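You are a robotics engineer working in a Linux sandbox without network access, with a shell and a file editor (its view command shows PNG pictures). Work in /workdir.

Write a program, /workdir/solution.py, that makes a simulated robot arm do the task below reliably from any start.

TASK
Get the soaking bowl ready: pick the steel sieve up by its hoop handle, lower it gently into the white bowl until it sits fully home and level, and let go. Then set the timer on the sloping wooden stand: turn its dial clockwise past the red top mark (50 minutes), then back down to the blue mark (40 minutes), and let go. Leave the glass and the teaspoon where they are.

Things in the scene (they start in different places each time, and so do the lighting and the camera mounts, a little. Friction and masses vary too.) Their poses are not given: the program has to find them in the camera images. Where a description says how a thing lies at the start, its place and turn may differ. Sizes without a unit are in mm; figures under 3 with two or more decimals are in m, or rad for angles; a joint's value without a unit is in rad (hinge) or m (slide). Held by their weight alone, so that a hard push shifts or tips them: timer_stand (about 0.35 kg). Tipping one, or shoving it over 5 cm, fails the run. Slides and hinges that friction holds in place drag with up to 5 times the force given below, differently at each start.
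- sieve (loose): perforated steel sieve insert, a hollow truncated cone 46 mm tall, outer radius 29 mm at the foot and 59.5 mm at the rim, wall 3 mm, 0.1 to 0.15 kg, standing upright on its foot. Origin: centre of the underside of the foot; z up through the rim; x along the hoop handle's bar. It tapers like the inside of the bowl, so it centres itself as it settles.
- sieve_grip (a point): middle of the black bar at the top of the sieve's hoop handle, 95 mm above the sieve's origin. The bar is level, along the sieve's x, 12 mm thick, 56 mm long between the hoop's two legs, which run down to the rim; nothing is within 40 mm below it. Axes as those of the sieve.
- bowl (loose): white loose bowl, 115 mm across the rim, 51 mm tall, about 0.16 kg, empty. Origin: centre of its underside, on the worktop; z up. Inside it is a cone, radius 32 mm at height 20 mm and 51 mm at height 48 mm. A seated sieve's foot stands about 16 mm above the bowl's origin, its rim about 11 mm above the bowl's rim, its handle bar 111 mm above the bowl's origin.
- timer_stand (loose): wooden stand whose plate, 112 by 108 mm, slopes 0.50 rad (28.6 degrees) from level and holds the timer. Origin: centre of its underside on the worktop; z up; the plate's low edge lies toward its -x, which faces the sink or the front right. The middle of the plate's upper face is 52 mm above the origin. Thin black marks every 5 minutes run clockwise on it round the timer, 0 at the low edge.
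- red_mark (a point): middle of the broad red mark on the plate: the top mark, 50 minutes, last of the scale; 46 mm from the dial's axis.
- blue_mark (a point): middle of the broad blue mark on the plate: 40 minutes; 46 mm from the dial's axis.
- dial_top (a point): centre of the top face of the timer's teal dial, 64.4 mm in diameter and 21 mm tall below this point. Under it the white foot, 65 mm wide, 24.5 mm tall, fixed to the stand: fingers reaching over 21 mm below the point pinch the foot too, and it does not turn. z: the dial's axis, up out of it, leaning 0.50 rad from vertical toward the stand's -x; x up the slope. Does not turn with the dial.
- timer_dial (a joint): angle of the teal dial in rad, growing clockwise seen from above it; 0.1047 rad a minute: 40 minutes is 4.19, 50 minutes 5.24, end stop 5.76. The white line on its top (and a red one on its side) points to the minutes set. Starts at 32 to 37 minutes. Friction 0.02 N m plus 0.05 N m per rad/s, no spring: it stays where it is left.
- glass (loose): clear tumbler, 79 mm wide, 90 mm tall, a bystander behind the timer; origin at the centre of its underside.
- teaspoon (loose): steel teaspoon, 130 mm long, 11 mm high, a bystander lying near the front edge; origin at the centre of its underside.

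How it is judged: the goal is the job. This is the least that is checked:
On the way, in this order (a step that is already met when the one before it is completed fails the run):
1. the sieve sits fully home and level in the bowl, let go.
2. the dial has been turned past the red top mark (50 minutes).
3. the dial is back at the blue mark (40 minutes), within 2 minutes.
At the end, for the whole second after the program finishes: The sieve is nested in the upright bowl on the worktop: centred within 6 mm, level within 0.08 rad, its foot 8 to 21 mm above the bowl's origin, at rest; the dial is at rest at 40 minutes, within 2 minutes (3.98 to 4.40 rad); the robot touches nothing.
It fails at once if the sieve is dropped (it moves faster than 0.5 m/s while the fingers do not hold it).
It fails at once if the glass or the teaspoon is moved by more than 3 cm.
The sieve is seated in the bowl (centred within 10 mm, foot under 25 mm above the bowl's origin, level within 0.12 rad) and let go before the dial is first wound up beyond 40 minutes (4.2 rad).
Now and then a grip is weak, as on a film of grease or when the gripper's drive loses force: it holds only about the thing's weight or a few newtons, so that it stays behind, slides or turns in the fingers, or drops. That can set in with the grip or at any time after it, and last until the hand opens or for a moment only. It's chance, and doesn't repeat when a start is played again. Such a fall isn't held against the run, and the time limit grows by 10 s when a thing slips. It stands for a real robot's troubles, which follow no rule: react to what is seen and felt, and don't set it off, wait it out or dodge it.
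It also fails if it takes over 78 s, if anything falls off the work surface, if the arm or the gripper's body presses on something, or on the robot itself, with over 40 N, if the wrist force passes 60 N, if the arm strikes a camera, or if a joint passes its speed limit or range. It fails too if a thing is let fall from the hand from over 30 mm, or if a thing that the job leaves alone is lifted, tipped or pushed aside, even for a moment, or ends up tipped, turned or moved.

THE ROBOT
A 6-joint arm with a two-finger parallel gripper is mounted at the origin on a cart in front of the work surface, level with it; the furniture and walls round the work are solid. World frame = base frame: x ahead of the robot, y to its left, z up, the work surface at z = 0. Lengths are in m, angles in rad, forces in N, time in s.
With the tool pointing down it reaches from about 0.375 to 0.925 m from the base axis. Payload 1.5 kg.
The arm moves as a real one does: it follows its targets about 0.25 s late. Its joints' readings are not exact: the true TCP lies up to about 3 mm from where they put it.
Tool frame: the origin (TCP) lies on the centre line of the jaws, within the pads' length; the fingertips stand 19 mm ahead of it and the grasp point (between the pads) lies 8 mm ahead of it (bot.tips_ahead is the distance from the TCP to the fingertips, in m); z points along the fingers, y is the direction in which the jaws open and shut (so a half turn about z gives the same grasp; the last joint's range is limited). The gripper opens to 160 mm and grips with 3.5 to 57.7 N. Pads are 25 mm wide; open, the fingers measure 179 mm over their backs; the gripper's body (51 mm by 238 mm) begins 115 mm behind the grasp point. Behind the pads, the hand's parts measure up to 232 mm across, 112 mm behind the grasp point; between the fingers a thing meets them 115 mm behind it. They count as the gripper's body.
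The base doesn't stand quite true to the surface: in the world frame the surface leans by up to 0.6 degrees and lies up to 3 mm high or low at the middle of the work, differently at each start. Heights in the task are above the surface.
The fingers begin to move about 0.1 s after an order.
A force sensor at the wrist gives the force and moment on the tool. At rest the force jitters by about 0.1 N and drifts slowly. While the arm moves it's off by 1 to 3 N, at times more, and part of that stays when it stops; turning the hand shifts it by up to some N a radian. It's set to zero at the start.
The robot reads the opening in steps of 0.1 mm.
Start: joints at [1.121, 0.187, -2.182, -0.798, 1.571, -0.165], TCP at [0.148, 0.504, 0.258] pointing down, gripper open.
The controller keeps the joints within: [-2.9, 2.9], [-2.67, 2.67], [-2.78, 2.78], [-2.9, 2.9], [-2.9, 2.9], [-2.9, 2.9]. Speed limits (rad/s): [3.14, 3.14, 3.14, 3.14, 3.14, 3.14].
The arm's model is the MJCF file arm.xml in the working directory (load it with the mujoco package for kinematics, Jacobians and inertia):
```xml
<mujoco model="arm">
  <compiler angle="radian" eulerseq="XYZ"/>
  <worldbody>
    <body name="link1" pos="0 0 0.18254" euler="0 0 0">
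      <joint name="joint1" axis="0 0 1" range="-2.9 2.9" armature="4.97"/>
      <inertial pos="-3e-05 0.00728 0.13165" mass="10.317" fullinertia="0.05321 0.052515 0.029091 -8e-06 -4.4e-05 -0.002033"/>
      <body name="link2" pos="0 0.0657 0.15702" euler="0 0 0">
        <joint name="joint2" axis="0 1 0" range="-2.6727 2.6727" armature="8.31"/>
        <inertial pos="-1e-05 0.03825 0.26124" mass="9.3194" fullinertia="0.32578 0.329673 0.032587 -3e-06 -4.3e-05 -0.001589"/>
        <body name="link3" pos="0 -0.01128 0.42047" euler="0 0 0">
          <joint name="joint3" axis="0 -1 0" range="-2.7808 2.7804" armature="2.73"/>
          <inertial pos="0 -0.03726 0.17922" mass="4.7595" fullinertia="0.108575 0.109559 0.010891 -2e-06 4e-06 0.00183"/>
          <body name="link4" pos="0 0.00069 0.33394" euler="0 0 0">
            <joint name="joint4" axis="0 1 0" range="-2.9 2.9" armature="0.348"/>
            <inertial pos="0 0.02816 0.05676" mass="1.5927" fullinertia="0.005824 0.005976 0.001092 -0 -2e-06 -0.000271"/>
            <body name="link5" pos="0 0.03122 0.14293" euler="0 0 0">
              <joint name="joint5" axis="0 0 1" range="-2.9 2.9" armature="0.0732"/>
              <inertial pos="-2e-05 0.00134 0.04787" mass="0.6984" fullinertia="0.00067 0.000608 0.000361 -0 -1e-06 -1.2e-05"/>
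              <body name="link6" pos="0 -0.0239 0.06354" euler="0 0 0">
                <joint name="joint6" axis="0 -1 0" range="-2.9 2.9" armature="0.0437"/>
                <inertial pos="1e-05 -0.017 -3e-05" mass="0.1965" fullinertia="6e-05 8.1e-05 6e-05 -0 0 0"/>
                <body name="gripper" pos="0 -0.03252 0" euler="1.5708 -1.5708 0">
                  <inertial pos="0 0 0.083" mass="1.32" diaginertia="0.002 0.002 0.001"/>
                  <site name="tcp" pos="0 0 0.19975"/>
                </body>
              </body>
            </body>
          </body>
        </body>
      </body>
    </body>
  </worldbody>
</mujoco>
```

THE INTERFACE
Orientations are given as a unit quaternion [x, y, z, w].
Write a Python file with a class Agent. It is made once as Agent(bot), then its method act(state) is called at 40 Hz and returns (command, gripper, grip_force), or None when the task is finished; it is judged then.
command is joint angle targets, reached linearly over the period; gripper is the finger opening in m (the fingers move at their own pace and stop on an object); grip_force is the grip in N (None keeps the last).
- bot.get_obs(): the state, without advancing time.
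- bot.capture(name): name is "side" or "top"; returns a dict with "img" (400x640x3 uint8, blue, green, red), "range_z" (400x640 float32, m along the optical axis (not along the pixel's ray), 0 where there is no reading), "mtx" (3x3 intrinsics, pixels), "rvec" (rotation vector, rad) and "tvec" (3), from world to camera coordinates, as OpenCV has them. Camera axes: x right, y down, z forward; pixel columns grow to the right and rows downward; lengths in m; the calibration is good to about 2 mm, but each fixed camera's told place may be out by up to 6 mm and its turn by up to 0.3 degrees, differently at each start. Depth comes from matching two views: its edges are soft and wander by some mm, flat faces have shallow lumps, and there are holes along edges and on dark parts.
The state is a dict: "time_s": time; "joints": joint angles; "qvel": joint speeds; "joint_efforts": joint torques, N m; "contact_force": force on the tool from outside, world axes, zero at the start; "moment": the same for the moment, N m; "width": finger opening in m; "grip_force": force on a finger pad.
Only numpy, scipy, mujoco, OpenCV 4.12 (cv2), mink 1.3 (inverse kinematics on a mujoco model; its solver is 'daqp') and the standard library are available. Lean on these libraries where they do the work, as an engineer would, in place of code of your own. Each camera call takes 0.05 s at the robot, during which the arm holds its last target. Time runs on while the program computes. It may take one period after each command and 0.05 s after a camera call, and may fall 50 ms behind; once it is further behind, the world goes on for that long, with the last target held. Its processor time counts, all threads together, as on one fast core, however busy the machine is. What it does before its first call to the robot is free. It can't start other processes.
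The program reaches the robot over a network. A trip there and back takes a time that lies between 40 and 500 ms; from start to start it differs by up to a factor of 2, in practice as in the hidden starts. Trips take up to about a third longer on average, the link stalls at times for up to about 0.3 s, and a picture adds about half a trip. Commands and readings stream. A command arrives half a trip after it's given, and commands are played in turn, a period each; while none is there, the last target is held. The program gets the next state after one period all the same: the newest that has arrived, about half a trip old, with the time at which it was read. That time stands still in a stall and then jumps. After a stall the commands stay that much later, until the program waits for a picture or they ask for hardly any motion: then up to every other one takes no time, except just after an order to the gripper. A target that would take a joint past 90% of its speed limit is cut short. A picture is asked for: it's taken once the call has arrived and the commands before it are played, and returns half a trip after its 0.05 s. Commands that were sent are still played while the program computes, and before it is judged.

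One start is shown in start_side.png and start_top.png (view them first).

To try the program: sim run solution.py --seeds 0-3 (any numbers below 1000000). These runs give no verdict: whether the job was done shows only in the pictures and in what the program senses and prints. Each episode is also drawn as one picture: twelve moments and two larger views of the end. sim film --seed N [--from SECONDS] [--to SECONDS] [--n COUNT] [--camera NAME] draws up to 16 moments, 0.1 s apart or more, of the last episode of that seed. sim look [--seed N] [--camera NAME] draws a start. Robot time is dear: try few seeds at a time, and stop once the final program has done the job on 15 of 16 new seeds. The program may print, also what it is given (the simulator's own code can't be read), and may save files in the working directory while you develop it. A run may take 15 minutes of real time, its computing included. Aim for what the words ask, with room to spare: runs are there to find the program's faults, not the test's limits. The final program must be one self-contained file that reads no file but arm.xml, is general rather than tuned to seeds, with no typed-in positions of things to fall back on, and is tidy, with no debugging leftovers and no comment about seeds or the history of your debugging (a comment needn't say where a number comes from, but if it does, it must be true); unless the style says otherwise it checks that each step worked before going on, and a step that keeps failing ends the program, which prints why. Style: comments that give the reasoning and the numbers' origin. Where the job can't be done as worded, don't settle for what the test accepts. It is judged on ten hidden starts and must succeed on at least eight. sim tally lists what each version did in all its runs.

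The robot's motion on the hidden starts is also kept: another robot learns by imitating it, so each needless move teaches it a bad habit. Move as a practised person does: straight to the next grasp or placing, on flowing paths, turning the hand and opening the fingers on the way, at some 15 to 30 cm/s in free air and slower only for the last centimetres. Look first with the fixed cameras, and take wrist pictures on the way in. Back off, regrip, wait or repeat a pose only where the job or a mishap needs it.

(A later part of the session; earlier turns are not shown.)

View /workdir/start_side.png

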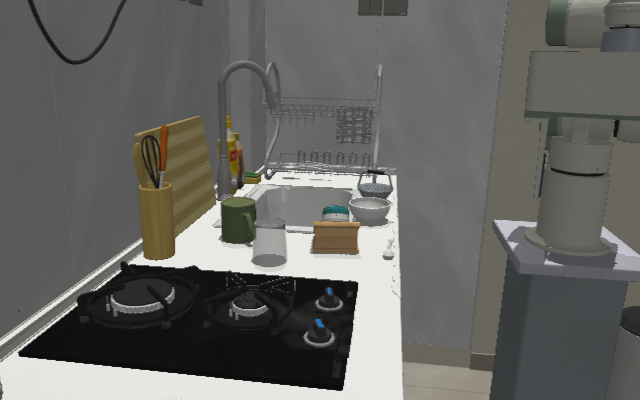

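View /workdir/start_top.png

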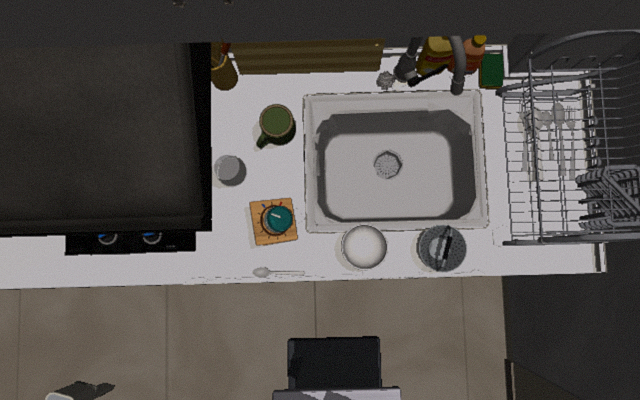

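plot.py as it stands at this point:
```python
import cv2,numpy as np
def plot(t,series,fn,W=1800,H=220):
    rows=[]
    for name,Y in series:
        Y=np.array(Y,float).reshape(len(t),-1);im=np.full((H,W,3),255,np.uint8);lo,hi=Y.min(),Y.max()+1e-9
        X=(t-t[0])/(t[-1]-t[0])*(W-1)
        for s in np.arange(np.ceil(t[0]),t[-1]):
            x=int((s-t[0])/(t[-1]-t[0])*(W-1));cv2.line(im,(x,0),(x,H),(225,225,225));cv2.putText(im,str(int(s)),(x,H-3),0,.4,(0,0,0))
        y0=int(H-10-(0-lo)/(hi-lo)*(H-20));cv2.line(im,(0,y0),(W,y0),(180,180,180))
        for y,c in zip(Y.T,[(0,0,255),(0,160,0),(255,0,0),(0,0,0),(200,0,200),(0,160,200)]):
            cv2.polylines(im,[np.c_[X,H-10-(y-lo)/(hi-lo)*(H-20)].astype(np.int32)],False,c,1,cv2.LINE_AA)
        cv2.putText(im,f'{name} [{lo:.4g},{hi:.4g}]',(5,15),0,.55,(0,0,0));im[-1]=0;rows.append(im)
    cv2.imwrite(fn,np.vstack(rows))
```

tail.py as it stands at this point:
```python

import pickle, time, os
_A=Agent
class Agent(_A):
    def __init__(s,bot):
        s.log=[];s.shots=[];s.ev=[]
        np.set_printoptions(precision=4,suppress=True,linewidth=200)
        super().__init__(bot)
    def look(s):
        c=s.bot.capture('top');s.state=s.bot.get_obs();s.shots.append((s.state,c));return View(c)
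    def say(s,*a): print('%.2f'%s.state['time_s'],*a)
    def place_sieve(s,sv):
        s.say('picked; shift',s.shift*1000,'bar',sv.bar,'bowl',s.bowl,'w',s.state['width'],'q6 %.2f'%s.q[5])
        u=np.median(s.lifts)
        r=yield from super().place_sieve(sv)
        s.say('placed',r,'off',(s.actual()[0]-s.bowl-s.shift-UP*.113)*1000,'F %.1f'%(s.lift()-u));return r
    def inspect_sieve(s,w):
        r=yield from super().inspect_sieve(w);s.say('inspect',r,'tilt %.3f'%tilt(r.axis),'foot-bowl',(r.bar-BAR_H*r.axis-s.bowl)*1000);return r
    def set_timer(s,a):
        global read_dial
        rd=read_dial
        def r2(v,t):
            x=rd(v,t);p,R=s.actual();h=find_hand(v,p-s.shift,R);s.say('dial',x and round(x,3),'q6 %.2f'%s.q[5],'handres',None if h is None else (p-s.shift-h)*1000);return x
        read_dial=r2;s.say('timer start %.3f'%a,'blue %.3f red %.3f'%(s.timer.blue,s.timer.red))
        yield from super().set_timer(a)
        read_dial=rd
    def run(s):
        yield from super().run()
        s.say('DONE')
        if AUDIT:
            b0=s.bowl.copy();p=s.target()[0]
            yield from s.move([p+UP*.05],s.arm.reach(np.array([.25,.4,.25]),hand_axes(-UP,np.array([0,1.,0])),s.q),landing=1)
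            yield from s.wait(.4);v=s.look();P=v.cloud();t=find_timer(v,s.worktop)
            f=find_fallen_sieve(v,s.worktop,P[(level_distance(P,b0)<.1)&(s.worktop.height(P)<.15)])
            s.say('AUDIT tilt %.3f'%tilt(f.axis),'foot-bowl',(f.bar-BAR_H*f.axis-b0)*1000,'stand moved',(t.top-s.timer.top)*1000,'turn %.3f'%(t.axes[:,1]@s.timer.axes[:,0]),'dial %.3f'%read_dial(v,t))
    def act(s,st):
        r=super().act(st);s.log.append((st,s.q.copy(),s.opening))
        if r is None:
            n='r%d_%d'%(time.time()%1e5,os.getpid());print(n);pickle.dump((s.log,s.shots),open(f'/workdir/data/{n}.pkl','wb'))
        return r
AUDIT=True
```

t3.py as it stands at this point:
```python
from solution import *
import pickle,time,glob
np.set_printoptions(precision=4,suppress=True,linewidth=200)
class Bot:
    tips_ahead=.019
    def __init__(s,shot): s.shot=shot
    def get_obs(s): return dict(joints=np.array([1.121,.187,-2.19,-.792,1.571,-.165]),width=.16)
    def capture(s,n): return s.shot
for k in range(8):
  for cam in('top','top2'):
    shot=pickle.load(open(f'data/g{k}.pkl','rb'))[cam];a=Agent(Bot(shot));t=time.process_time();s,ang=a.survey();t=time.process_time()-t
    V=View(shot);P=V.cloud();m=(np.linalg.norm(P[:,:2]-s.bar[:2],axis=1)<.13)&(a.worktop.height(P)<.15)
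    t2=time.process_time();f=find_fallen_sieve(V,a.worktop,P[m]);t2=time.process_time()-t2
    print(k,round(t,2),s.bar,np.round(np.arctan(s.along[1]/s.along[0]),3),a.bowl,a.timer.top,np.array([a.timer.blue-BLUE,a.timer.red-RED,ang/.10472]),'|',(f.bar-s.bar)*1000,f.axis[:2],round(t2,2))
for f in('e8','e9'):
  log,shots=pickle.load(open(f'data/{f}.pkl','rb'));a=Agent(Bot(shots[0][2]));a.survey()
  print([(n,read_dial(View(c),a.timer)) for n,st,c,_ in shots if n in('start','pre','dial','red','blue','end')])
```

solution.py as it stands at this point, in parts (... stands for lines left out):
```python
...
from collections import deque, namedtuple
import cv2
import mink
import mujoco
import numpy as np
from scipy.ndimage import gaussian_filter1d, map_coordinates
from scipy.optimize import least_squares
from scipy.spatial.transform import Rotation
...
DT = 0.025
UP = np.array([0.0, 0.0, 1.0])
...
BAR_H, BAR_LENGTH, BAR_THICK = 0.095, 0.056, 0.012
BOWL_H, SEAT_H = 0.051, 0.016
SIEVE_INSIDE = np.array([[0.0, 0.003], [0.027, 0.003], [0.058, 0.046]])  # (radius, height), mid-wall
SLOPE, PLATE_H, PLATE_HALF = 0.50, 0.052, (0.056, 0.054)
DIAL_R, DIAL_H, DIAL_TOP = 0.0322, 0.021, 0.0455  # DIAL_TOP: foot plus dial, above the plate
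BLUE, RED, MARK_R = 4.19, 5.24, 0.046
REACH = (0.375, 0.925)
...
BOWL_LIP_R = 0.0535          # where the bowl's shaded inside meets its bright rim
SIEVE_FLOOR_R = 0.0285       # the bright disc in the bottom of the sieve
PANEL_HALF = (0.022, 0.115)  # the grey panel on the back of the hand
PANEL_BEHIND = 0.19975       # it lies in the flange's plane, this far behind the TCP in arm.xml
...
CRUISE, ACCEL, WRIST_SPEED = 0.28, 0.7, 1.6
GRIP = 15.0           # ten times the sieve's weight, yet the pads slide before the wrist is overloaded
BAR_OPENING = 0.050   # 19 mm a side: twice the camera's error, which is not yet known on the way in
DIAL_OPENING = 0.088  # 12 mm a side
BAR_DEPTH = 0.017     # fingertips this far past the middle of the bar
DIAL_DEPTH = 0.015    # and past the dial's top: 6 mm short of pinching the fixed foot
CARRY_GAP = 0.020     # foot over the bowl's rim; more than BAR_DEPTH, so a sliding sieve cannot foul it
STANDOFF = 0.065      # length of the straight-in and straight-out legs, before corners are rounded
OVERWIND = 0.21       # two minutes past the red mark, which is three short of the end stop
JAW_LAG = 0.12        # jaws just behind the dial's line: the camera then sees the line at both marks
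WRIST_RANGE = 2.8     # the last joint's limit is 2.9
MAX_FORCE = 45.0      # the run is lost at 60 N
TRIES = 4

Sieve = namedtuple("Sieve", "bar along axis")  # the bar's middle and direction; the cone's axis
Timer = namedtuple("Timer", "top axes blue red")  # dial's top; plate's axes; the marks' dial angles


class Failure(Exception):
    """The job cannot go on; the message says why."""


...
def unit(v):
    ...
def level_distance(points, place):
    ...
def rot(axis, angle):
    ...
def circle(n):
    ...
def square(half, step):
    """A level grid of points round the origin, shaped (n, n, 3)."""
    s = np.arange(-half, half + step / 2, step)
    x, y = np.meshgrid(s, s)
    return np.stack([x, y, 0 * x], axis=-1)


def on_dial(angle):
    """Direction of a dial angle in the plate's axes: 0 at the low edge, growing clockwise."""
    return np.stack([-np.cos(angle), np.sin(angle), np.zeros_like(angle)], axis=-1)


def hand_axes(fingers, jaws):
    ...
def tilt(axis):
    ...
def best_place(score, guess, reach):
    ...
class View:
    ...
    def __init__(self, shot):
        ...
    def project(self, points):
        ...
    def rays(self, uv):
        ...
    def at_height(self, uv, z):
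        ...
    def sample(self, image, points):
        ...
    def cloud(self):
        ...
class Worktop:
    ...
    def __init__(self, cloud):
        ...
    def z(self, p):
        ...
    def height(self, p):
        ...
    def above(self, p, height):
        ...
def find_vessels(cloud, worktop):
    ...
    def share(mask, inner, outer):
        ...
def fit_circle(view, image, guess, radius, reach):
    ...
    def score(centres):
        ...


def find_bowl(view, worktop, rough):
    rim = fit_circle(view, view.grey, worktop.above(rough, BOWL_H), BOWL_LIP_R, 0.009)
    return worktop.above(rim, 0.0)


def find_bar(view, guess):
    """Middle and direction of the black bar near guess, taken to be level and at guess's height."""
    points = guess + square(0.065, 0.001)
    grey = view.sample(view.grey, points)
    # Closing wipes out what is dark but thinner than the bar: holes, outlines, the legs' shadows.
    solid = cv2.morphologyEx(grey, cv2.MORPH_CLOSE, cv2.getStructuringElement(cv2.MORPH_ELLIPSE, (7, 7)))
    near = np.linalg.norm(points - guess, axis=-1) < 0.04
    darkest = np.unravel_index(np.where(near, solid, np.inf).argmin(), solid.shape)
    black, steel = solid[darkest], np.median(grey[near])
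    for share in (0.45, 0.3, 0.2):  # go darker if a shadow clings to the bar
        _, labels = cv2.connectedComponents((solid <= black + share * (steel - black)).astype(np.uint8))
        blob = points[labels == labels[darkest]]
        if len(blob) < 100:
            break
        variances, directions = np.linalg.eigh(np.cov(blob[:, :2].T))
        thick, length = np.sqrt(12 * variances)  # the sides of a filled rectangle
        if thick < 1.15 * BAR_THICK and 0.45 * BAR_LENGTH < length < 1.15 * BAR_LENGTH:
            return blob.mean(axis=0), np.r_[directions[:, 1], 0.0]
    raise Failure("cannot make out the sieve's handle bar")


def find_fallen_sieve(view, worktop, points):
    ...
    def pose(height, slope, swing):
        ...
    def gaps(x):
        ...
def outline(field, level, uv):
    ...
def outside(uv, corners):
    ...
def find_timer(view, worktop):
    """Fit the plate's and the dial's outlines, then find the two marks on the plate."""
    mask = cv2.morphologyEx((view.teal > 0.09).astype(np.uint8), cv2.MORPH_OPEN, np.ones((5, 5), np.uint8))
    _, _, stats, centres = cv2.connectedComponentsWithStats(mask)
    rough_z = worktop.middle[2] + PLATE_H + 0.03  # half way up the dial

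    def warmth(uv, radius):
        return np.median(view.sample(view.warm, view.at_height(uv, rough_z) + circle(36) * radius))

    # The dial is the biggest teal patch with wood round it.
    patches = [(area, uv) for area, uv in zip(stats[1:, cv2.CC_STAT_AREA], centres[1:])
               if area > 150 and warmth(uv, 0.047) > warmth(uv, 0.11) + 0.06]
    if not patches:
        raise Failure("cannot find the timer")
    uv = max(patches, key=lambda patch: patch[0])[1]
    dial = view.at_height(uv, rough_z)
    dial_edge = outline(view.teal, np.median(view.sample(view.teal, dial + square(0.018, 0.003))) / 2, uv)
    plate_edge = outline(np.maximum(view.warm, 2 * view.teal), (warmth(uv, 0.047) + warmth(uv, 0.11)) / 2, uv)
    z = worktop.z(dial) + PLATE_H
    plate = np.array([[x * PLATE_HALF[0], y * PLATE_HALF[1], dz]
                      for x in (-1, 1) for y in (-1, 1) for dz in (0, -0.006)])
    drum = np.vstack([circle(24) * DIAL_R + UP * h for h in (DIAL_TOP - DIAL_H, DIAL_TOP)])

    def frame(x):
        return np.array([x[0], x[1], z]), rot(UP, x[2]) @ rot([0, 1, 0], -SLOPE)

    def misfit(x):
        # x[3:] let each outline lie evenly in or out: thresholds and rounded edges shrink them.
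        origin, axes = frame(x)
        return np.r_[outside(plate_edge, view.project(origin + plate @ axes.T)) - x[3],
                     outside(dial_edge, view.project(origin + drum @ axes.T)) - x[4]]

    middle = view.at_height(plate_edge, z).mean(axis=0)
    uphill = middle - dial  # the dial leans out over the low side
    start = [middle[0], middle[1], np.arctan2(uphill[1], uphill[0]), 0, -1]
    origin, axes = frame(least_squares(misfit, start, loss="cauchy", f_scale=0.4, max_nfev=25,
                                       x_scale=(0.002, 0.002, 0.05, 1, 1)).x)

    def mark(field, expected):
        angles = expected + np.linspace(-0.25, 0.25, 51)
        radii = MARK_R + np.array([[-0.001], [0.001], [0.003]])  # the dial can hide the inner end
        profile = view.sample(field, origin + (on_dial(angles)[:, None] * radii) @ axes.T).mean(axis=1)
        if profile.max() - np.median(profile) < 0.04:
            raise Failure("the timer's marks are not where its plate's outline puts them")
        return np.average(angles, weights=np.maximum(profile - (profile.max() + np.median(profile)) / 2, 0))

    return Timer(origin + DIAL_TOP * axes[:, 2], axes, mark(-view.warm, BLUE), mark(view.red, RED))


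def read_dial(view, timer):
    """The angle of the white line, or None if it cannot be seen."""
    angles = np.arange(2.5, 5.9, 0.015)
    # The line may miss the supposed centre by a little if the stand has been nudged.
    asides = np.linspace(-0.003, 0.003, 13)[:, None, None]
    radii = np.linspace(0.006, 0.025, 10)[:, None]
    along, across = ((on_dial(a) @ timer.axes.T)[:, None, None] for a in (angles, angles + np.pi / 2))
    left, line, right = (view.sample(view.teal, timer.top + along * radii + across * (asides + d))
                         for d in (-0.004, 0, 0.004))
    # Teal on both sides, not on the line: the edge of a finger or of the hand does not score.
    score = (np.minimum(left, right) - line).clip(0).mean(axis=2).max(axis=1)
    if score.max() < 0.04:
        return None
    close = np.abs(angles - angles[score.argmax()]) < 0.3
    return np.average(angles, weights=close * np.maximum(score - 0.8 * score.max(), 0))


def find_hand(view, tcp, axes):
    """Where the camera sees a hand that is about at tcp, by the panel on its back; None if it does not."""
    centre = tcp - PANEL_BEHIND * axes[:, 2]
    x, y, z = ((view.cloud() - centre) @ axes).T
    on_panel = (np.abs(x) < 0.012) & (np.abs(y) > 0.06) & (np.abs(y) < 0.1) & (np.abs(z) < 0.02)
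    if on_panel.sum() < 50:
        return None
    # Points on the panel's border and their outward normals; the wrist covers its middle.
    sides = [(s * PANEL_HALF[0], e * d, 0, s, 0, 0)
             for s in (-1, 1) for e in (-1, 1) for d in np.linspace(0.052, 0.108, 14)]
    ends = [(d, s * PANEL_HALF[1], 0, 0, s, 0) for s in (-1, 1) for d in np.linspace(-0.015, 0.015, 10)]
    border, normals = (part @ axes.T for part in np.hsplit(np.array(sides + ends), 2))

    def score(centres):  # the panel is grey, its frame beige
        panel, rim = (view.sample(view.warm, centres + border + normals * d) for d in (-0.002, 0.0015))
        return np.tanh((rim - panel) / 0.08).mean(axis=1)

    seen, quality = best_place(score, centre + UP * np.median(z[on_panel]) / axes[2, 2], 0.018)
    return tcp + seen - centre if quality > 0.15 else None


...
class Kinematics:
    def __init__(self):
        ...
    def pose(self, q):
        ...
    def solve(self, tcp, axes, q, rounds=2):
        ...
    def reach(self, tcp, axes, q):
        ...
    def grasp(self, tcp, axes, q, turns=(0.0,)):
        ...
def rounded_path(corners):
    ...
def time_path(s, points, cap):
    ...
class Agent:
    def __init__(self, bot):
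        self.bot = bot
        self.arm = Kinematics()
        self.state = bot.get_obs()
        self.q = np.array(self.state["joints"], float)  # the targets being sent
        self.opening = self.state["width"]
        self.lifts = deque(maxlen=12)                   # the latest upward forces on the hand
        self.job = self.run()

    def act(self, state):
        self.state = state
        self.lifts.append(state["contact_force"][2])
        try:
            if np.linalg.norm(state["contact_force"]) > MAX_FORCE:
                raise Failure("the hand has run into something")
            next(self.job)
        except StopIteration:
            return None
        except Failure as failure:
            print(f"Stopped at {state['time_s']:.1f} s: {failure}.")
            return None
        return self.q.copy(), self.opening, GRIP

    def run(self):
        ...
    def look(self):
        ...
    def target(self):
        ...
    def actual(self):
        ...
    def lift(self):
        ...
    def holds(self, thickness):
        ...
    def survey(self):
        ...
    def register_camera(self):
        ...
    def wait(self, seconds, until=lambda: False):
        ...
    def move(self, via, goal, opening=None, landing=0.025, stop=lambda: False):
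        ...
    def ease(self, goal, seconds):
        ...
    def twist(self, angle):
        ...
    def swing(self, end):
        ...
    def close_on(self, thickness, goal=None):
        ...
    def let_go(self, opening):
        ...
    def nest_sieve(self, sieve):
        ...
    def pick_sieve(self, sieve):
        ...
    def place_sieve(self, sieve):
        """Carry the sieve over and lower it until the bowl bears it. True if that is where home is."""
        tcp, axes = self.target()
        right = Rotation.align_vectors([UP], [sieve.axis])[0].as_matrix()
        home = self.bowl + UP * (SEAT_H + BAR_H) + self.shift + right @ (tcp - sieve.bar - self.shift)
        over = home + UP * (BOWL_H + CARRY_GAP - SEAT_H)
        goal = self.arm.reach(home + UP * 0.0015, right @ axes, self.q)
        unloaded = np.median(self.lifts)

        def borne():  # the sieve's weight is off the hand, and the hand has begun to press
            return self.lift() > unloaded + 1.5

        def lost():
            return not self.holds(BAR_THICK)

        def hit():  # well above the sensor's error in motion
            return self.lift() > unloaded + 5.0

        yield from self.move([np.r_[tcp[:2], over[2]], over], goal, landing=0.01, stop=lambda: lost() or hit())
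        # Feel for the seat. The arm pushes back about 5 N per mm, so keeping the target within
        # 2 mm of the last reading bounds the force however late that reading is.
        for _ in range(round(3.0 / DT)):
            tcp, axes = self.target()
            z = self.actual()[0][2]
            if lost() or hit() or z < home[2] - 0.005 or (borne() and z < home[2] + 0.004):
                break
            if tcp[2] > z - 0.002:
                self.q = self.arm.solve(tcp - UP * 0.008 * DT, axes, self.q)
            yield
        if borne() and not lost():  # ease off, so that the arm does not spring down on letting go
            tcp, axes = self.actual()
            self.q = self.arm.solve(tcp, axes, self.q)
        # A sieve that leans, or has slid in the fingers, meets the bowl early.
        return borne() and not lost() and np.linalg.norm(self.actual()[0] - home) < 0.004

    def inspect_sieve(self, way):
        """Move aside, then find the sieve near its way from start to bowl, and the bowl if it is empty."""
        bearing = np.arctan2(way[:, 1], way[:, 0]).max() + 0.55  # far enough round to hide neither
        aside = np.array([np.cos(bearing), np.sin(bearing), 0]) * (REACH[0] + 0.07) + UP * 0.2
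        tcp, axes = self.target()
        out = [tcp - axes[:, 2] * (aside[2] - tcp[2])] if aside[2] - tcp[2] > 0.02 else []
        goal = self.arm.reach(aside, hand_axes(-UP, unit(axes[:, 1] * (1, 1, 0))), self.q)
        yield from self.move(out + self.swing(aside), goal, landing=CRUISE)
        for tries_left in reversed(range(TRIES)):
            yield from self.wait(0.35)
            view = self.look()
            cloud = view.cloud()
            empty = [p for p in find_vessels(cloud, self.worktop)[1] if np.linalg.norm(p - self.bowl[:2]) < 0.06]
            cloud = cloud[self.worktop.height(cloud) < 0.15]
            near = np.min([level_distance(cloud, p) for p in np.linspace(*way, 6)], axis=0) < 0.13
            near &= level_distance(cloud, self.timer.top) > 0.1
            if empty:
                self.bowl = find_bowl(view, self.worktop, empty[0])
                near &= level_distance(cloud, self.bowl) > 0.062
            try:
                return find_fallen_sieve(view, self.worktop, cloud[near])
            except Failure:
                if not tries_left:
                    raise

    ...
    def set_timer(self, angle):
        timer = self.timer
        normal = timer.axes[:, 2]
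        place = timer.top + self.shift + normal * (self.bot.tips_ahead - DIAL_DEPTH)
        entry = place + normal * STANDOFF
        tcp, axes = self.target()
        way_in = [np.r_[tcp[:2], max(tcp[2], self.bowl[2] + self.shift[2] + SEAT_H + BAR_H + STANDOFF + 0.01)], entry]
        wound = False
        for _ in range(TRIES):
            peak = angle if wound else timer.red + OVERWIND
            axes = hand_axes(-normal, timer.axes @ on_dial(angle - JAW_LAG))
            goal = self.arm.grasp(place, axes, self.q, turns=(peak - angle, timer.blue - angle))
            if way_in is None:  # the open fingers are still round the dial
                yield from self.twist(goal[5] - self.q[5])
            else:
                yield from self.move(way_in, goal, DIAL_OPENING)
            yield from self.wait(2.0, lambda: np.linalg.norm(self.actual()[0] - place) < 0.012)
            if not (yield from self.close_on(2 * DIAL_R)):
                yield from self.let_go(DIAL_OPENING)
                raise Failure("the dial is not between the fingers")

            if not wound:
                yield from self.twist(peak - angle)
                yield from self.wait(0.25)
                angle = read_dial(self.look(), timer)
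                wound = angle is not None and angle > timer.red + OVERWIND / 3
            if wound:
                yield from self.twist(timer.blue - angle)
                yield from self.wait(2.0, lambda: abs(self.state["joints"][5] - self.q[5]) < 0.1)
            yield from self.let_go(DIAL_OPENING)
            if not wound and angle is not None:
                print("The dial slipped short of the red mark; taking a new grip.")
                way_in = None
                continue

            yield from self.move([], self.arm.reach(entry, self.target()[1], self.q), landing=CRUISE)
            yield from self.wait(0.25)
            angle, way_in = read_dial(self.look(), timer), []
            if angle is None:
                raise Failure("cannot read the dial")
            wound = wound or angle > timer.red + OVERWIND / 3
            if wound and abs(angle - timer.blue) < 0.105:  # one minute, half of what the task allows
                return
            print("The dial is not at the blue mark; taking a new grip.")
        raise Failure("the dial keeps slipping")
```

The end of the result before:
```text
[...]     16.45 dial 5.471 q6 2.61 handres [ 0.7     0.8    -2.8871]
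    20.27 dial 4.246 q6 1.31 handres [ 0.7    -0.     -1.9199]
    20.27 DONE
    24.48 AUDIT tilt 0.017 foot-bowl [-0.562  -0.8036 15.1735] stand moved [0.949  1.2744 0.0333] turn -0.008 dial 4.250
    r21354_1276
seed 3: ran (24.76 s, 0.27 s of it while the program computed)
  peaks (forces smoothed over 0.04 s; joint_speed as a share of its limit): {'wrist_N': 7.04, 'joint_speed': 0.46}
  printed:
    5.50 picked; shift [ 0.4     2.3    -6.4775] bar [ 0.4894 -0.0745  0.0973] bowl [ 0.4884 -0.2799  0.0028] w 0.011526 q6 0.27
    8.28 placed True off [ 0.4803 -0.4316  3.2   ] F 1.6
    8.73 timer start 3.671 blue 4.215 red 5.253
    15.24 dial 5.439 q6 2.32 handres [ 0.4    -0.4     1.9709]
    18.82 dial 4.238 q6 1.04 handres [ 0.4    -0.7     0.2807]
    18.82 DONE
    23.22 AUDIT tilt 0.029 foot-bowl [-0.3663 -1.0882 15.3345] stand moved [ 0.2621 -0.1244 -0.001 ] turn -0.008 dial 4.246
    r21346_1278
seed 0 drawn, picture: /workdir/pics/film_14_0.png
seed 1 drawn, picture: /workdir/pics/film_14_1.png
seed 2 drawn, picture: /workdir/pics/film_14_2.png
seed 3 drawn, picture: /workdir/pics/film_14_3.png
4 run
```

```bash
cd /workdir; cat > pl.py <<'E'
import sys,pickle
from solution import *
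from plot import plot
A=Kinematics()
for f in sys.argv[1:]:
  log,shots=pickle.load(open(f'data/{f}.pkl','rb'))
  t=np.array([l[0]['time_s'] for l in log]);g=lambda k:np.array([l[0][k] for l in log])
  P=np.array([A.pose(l[0]['joints'])[0] for l in log]);C=np.array([A.pose(l[1])[0] for l in log])
  V=[np.linalg.norm(A.pose(l[0]['joints']+l[0]['qvel']*.01)[0]-p)/.01 for l,p in zip(log,P)]
  plot(t,[('speed',np.c_[V,np.r_[0,np.linalg.norm(np.diff(C,axis=0),axis=1)/DT]]),('z',np.c_[P[:,2],C[:,2]].clip(.08,.13)),('qvel',g('qvel')),('F',g('contact_force')),('w,gf',np.c_[g('width'),[l[2] for l in log],g('grip_force')/200])],f'pics/{f}.png',H=200)
E
python pl.py r21346_1278 r21340_1274; python -c "
import cv2,numpy as np
cv2.imwrite('pics/t.png',np.vstack([cv2.imread('pics/r21346_1278.png'),cv2.imread('pics/r21340_1274.png')]))"
```

View /workdir/pics/t.png

View /workdir/pics/film_14_1.png

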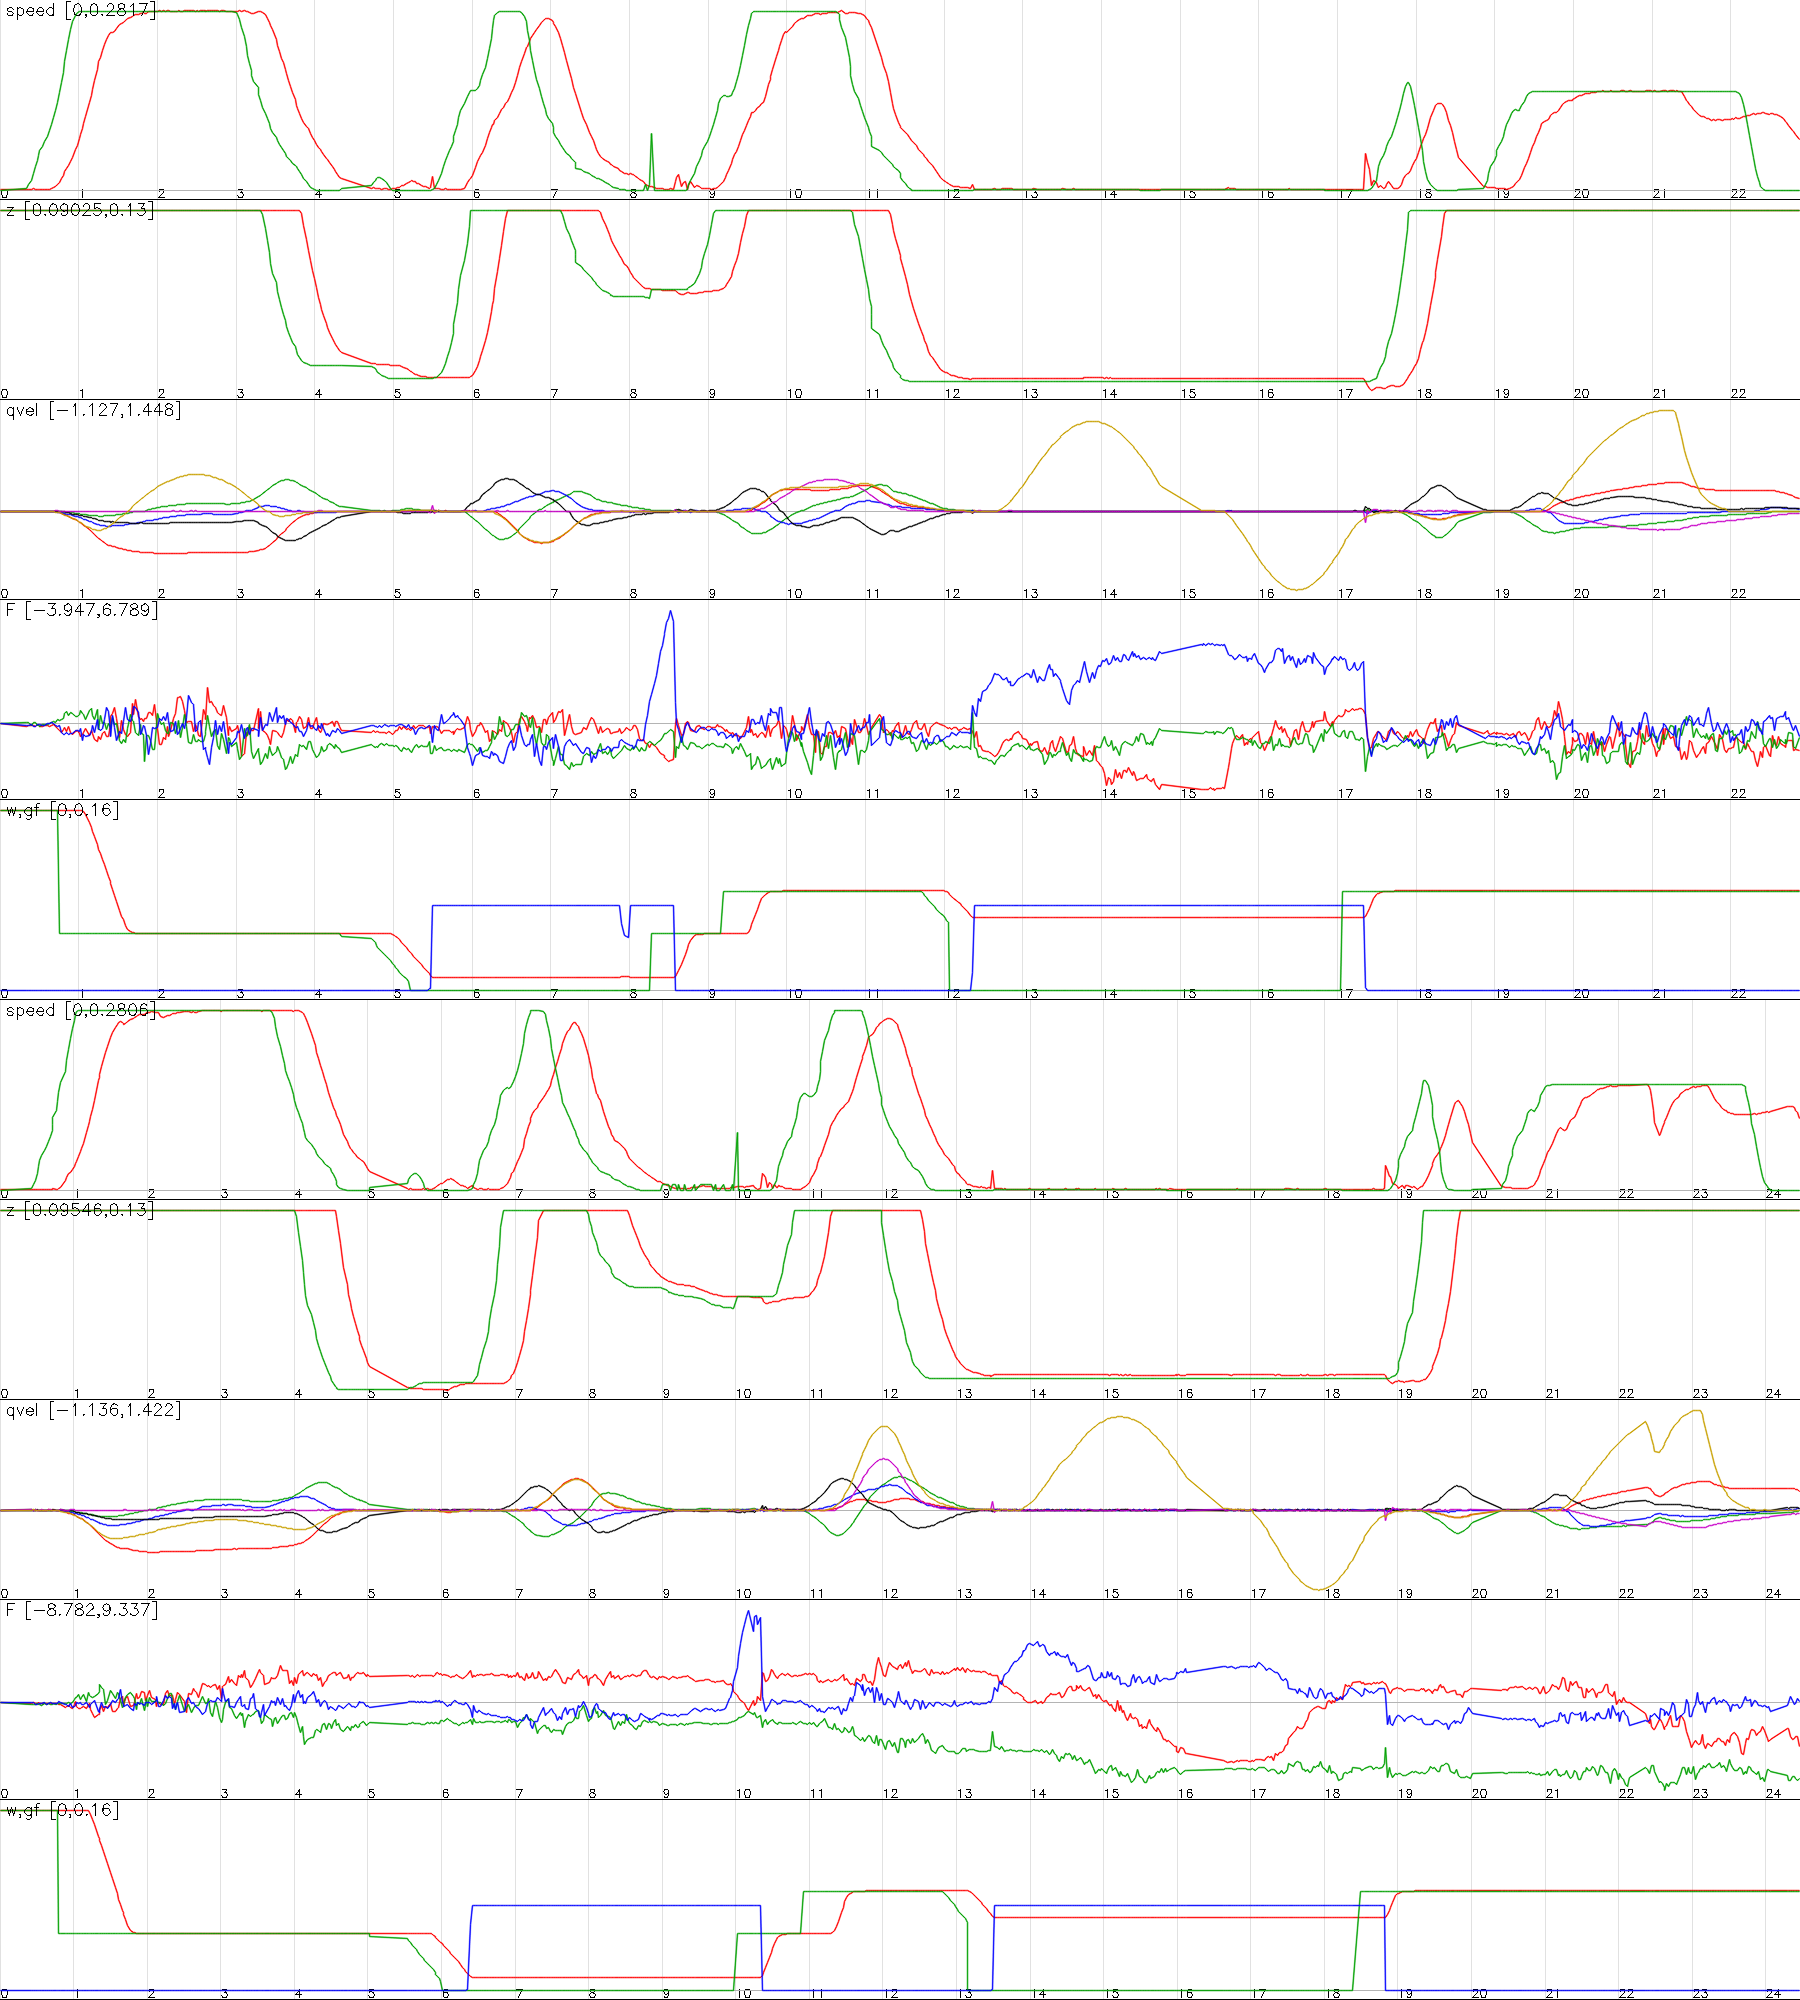

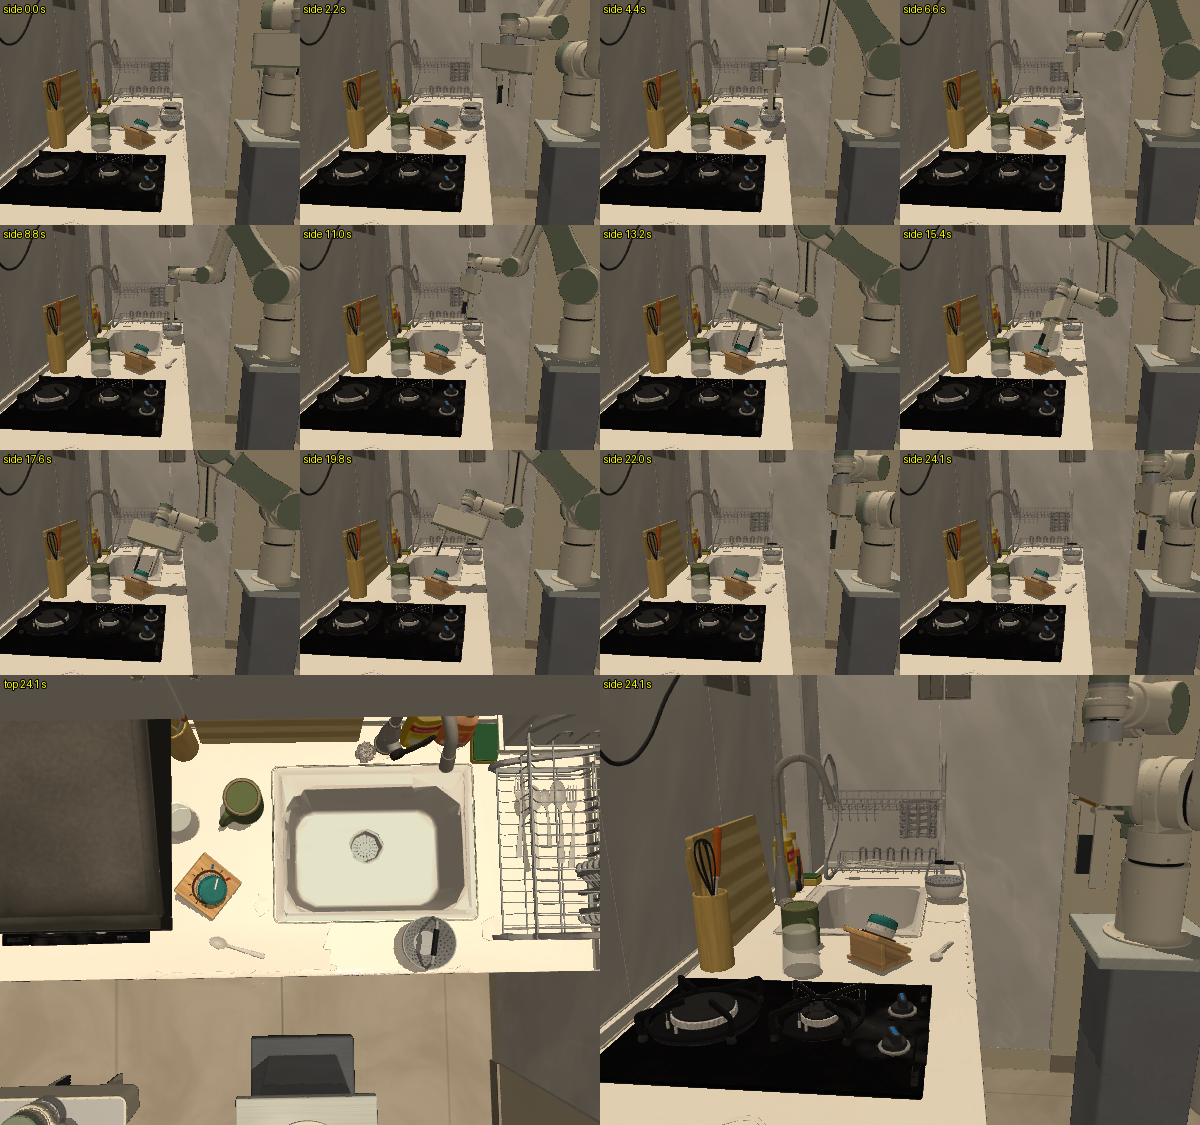

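```bash
cd /workdir; cat > rep.py <<'E'
s=open('solution.py').read()
def rep(a,b):
    global s
    assert s.count(a)==1,a
    s=s.replace(a,b)
def cut(a,b,new):
    global s
    i=s.index(a);j=s.index(b,i);s=s[:i]+new+s[j:]
def save(): open('solution.py','w').write(s)
E
python - <<'E'
exec(open('rep.py').read())
rep('''Timer = namedtuple("Timer", "top axes blue red")  # dial's top; plate's axes; the marks' dial angles''','''Timer = namedtuple("Timer", "top axes")        # the middle of the dial's top; the plate's axes''')
rep("then find the two marks on the plate","and check the fit against the two coloured marks")
cut("    def mark(field","def read_dial",'''    # The plate's long edges give the scale's turn more finely than the small marks do.
    for field, angle in ((-view.warm, BLUE), (view.red, RED)):
        offsets = np.linspace(-0.25, 0.25, 51)
        radii = MARK_R + np.array([[-0.001], [0.001], [0.003]])  # the dial can hide a mark's inner end
        profile = view.sample(field, origin + (on_dial(angle + offsets)[:, None] * radii) @ axes.T).mean(axis=1)
        if profile.max() - np.median(profile) < 0.04 or abs(offsets[profile.argmax()]) > 0.1:
            raise Failure("the timer's marks are not where its plate's outline puts them")
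    return Timer(origin + DIAL_TOP * axes[:, 2], axes)


''')
s=s.replace("timer.red","RED").replace("timer.blue","BLUE")
rep('''            return blob.mean(axis=0), np.r_[directions[:, 1], 0.0]
''','''            along = np.r_[directions[:, 1], 0.0]
            return centre_bar(view, blob.mean(axis=0), along), along
''')
rep('''def find_bar(view''','''def centre_bar(view, guess, along):
    """Settle the bar's middle by its edges: shadows that touch it drag a dark blob's centre aside."""
    edges = rectangle(np.linspace(-0.022, 0.022, 8), np.linspace(-0.003, 0.003, 8), BAR_LENGTH / 2, BAR_THICK / 2)
    border, normals = (part @ np.array([along, np.cross(UP, along), UP]) for part in edges)

    def score(centres):
        bar, beyond = (view.sample(view.grey, centres + border + normals * d) for d in (-0.002, 0.002))
        return ((beyond - bar) / (beyond + bar + 1)).mean(axis=1)
    return best_place(score, guess, 0.003)[0]


def find_bar(view''')
rep('''def on_dial(''','''def rectangle(xs, ys, half_x, half_y):
    """Points at xs and ys along the sides of a rectangle round the origin, and their outward normals."""
    rows = [(x, s * half_y, 0, 0, s, 0) for s in (-1, 1) for x in xs]
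    rows += [(s * half_x, y, 0, s, 0, 0) for s in (-1, 1) for y in ys]
    return np.hsplit(np.array(rows), 2)


def on_dial(''')
cut("    # Points on the panel's border","    def score(centres):  # the panel",'''    outer = np.linspace(0.052, 0.108, 14)  # the wrist covers the panel's middle
    edges = rectangle(np.linspace(-0.015, 0.015, 10), np.r_[-outer, outer], *PANEL_HALF)
    border, normals = (part @ axes.T for part in edges)

''')
cut('''        goal = self.arm.reach(home + UP * 0.0015''',"    def inspect_sieve",'''        goal = self.arm.reach(home + UP * 0.0005, right @ axes, self.q)
        unloaded = np.median(self.lifts)
        self.weakest_grip = GRIP

        def pressing(force):
            return self.lift() > unloaded + force

        def mishap():  # 5 N is well above the force sensor's error in motion
            return not self.holds(BAR_THICK) or pressing(5.0)

        yield from self.move([np.r_[tcp[:2], over[2]], over], goal, landing=0.01, stop=mishap)
        # Feel for the seat. The arm pushes back about 5 N per mm, so keeping the target within
        # 1.3 mm of the last reading keeps the press gentle however late that reading is.
        for _ in range(round(4.0 / DT)):
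            tcp, axes = self.target()
            short = self.actual()[0][2] - home[2]
            if mishap() or short < -0.005 or (short < 0.003 and pressing(1.5)):
                break
            if tcp[2] > home[2] + short - 0.0013:
                self.q = self.arm.solve(tcp - UP * 0.006 * DT, axes, self.q)
            yield
        # A sieve that leans, or has slid in the fingers, meets the bowl early.
        # One that has hung loose for a moment may have swung.
        return (self.holds(BAR_THICK) and pressing(1.5) and self.weakest_grip > GRIP / 2
                and np.linalg.norm(self.actual()[0] - home) < 0.0035)

''')
rep('''        self.job = self.run()
''','''        self.weakest_grip = GRIP                        # since the sieve was last picked up
        self.job = self.run()
''')
rep('''        self.lifts.append(state["contact_force"][2])
''','''        self.lifts.append(state["contact_force"][2])
        self.weakest_grip = min(self.weakest_grip, state["grip_force"])
''')
rep("- place) < 0.012)","- place) < 0.007)")
rep("self.q[5]) < 0.1)","self.q[5]) < 0.05)")
save()
E
sed -i "s/,'blue %.3f red %.3f'%(s.timer.blue,s.timer.red)//; s/np.array(\[0,1.,0\]))/unit(s.target()[1][:,1]*(1,1,0)))/; s/s.arm.reach(np.array(\[.25/s.arm.grasp(np.array([.25/" tail.py; sed -i 's/a.timer.blue-BLUE,a.timer.red-RED,//' t3.py
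OMP_NUM_THREADS=1 python t3.py
```

```text
0 0.17 [ 0.4924 -0.0065  0.0918] -0.16 [ 0.4885 -0.2685 -0.0035] [0.6082 0.1971 0.0885] [35.7932] | [-0.1771 -0.0783 -1.1222] [ 0.0059 -0.0028] 0.08
0 0.15 [ 0.4927 -0.0069  0.0916] -0.158 [ 0.4889 -0.2685 -0.0037] [0.6082 0.1971 0.0885] [35.7831] | [-0.0443  0.285  -1.5425] [ 0.019  -0.0067] 0.08
1 0.14 [ 0.5028 -0.236   0.1019] 0.406 [ 0.5005 -0.0671  0.0077] [0.6317 0.1326 0.1012] [32.6984] | [0.0741 0.4047 0.9079] [-0.002   0.0014] 0.08
1 0.14 [ 0.5027 -0.236   0.1021] 0.404 [ 0.5005 -0.0667  0.0076] [0.6317 0.1326 0.101 ] [32.6779] | [-0.1401  0.2566 -0.6391] [-0.0035  0.0032] 0.07
2 0.14 [ 0.4879 -0.0756  0.0973] -0.596 [ 0.4884 -0.2799  0.0028] [0.5919 0.1404 0.0952] [35.0518] | [ 0.1805  0.1695 -0.5668] [-0.0084  0.0071] 0.07
2 0.11 [ 0.4878 -0.0755  0.097 ] -0.592 [ 0.4884 -0.2799  0.0024] [0.5919 0.1404 0.0948] [35.0123] | [ 0.0479  0.0387 -0.5333] [-0.0113  0.0081] 0.06
3 0.13 [ 0.5011 -0.2504  0.0987] -0.813 [ 0.4958 -0.0643  0.0052] [0.639  0.1435 0.1002] [35.4881] | [ 0.0427 -0.1028 -0.2873] [0.0138 0.0018] 0.07
3 0.12 [ 0.5011 -0.2503  0.0989] -0.813 [ 0.4958 -0.0643  0.0054] [0.639  0.1434 0.1006] [35.5271] | [-0.2974  0.706   2.5621] [0.0179 0.0082] 0.05
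4 0.09 [ 0.4909 -0.278   0.0926] -0.581 [ 0.4969 -0.0461 -0.0033] [0.5961 0.1851 0.0873] [35.8971] | [0.0158 0.5674 2.1473] [ 0.0117 -0.0008] 0.05
4 0.1 [ 0.4905 -0.2773  0.0924] -0.582 [ 0.4969 -0.0461 -0.0034] [0.5961 0.1851 0.0873] [35.8586] | [ 0.4082 -0.1373  0.3729] [0.0137 0.0053] 0.06
5 0.13 [ 0.499  -0.0256  0.0835] -0.799 [ 0.4859 -0.2803 -0.0133] [0.569  0.1957 0.0822] [36.8081] | [ 0.0319 -0.1329 -0.3498] [-0.0062 -0.0093] 0.04
5 0.1 [ 0.4993 -0.0258  0.0832] -0.8 [ 0.4859 -0.2802 -0.0137] [0.5691 0.1957 0.0822] [36.8221] | [-0.1736  0.2289 -0.256 ] [-0.0023 -0.0107] 0.04
6 0.09 [ 0.4985 -0.0178  0.0955] 0.588 [ 0.4939 -0.2401 -0.0011] [0.5986 0.1392 0.0951] [34.1645] | [-0.1154 -0.3641  2.0452] [-0.0046  0.0053] 0.05
6 0.11 [ 0.4987 -0.0179  0.0957] 0.593 [ 0.4939 -0.2399 -0.0009] [0.5985 0.1392 0.0952] [34.1842] | [-0.1489 -0.0534  1.5138] [-0.0023  0.0106] 0.05
7 0.1 [ 0.5048 -0.2625  0.0973] -0.3 [ 0.4964 -0.0654  0.0021] [0.5605 0.1405 0.0937] [36.6965] | [ 0.0249 -0.1697 -1.0736] [0.0093 0.0137] 0.05
7 0.09 [ 0.5048 -0.2629  0.097 ] -0.3 [ 0.4965 -0.0654  0.0018] [0.5605 0.1405 0.0934] [36.6892] | [ 0.1444 -0.2245 -1.0168] [0.0008 0.0024] 0.05
[('start', np.float64(3.4241806012557534)), ('pre', np.float64(3.4256061527362216)), ('dial', np.float64(3.4252674967475216)), ('red', None), ('blue', np.float64(4.07102453655117)), ('end', np.float64(4.0953384590886195))]
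[('start', np.float64(3.7482645072738645)), ('pre', np.float64(3.7493516932284314)), ('dial', None), ('red', None), ('blue', np.float64(4.142521028259633)), ('end', np.float64(4.107171334699536))]
```

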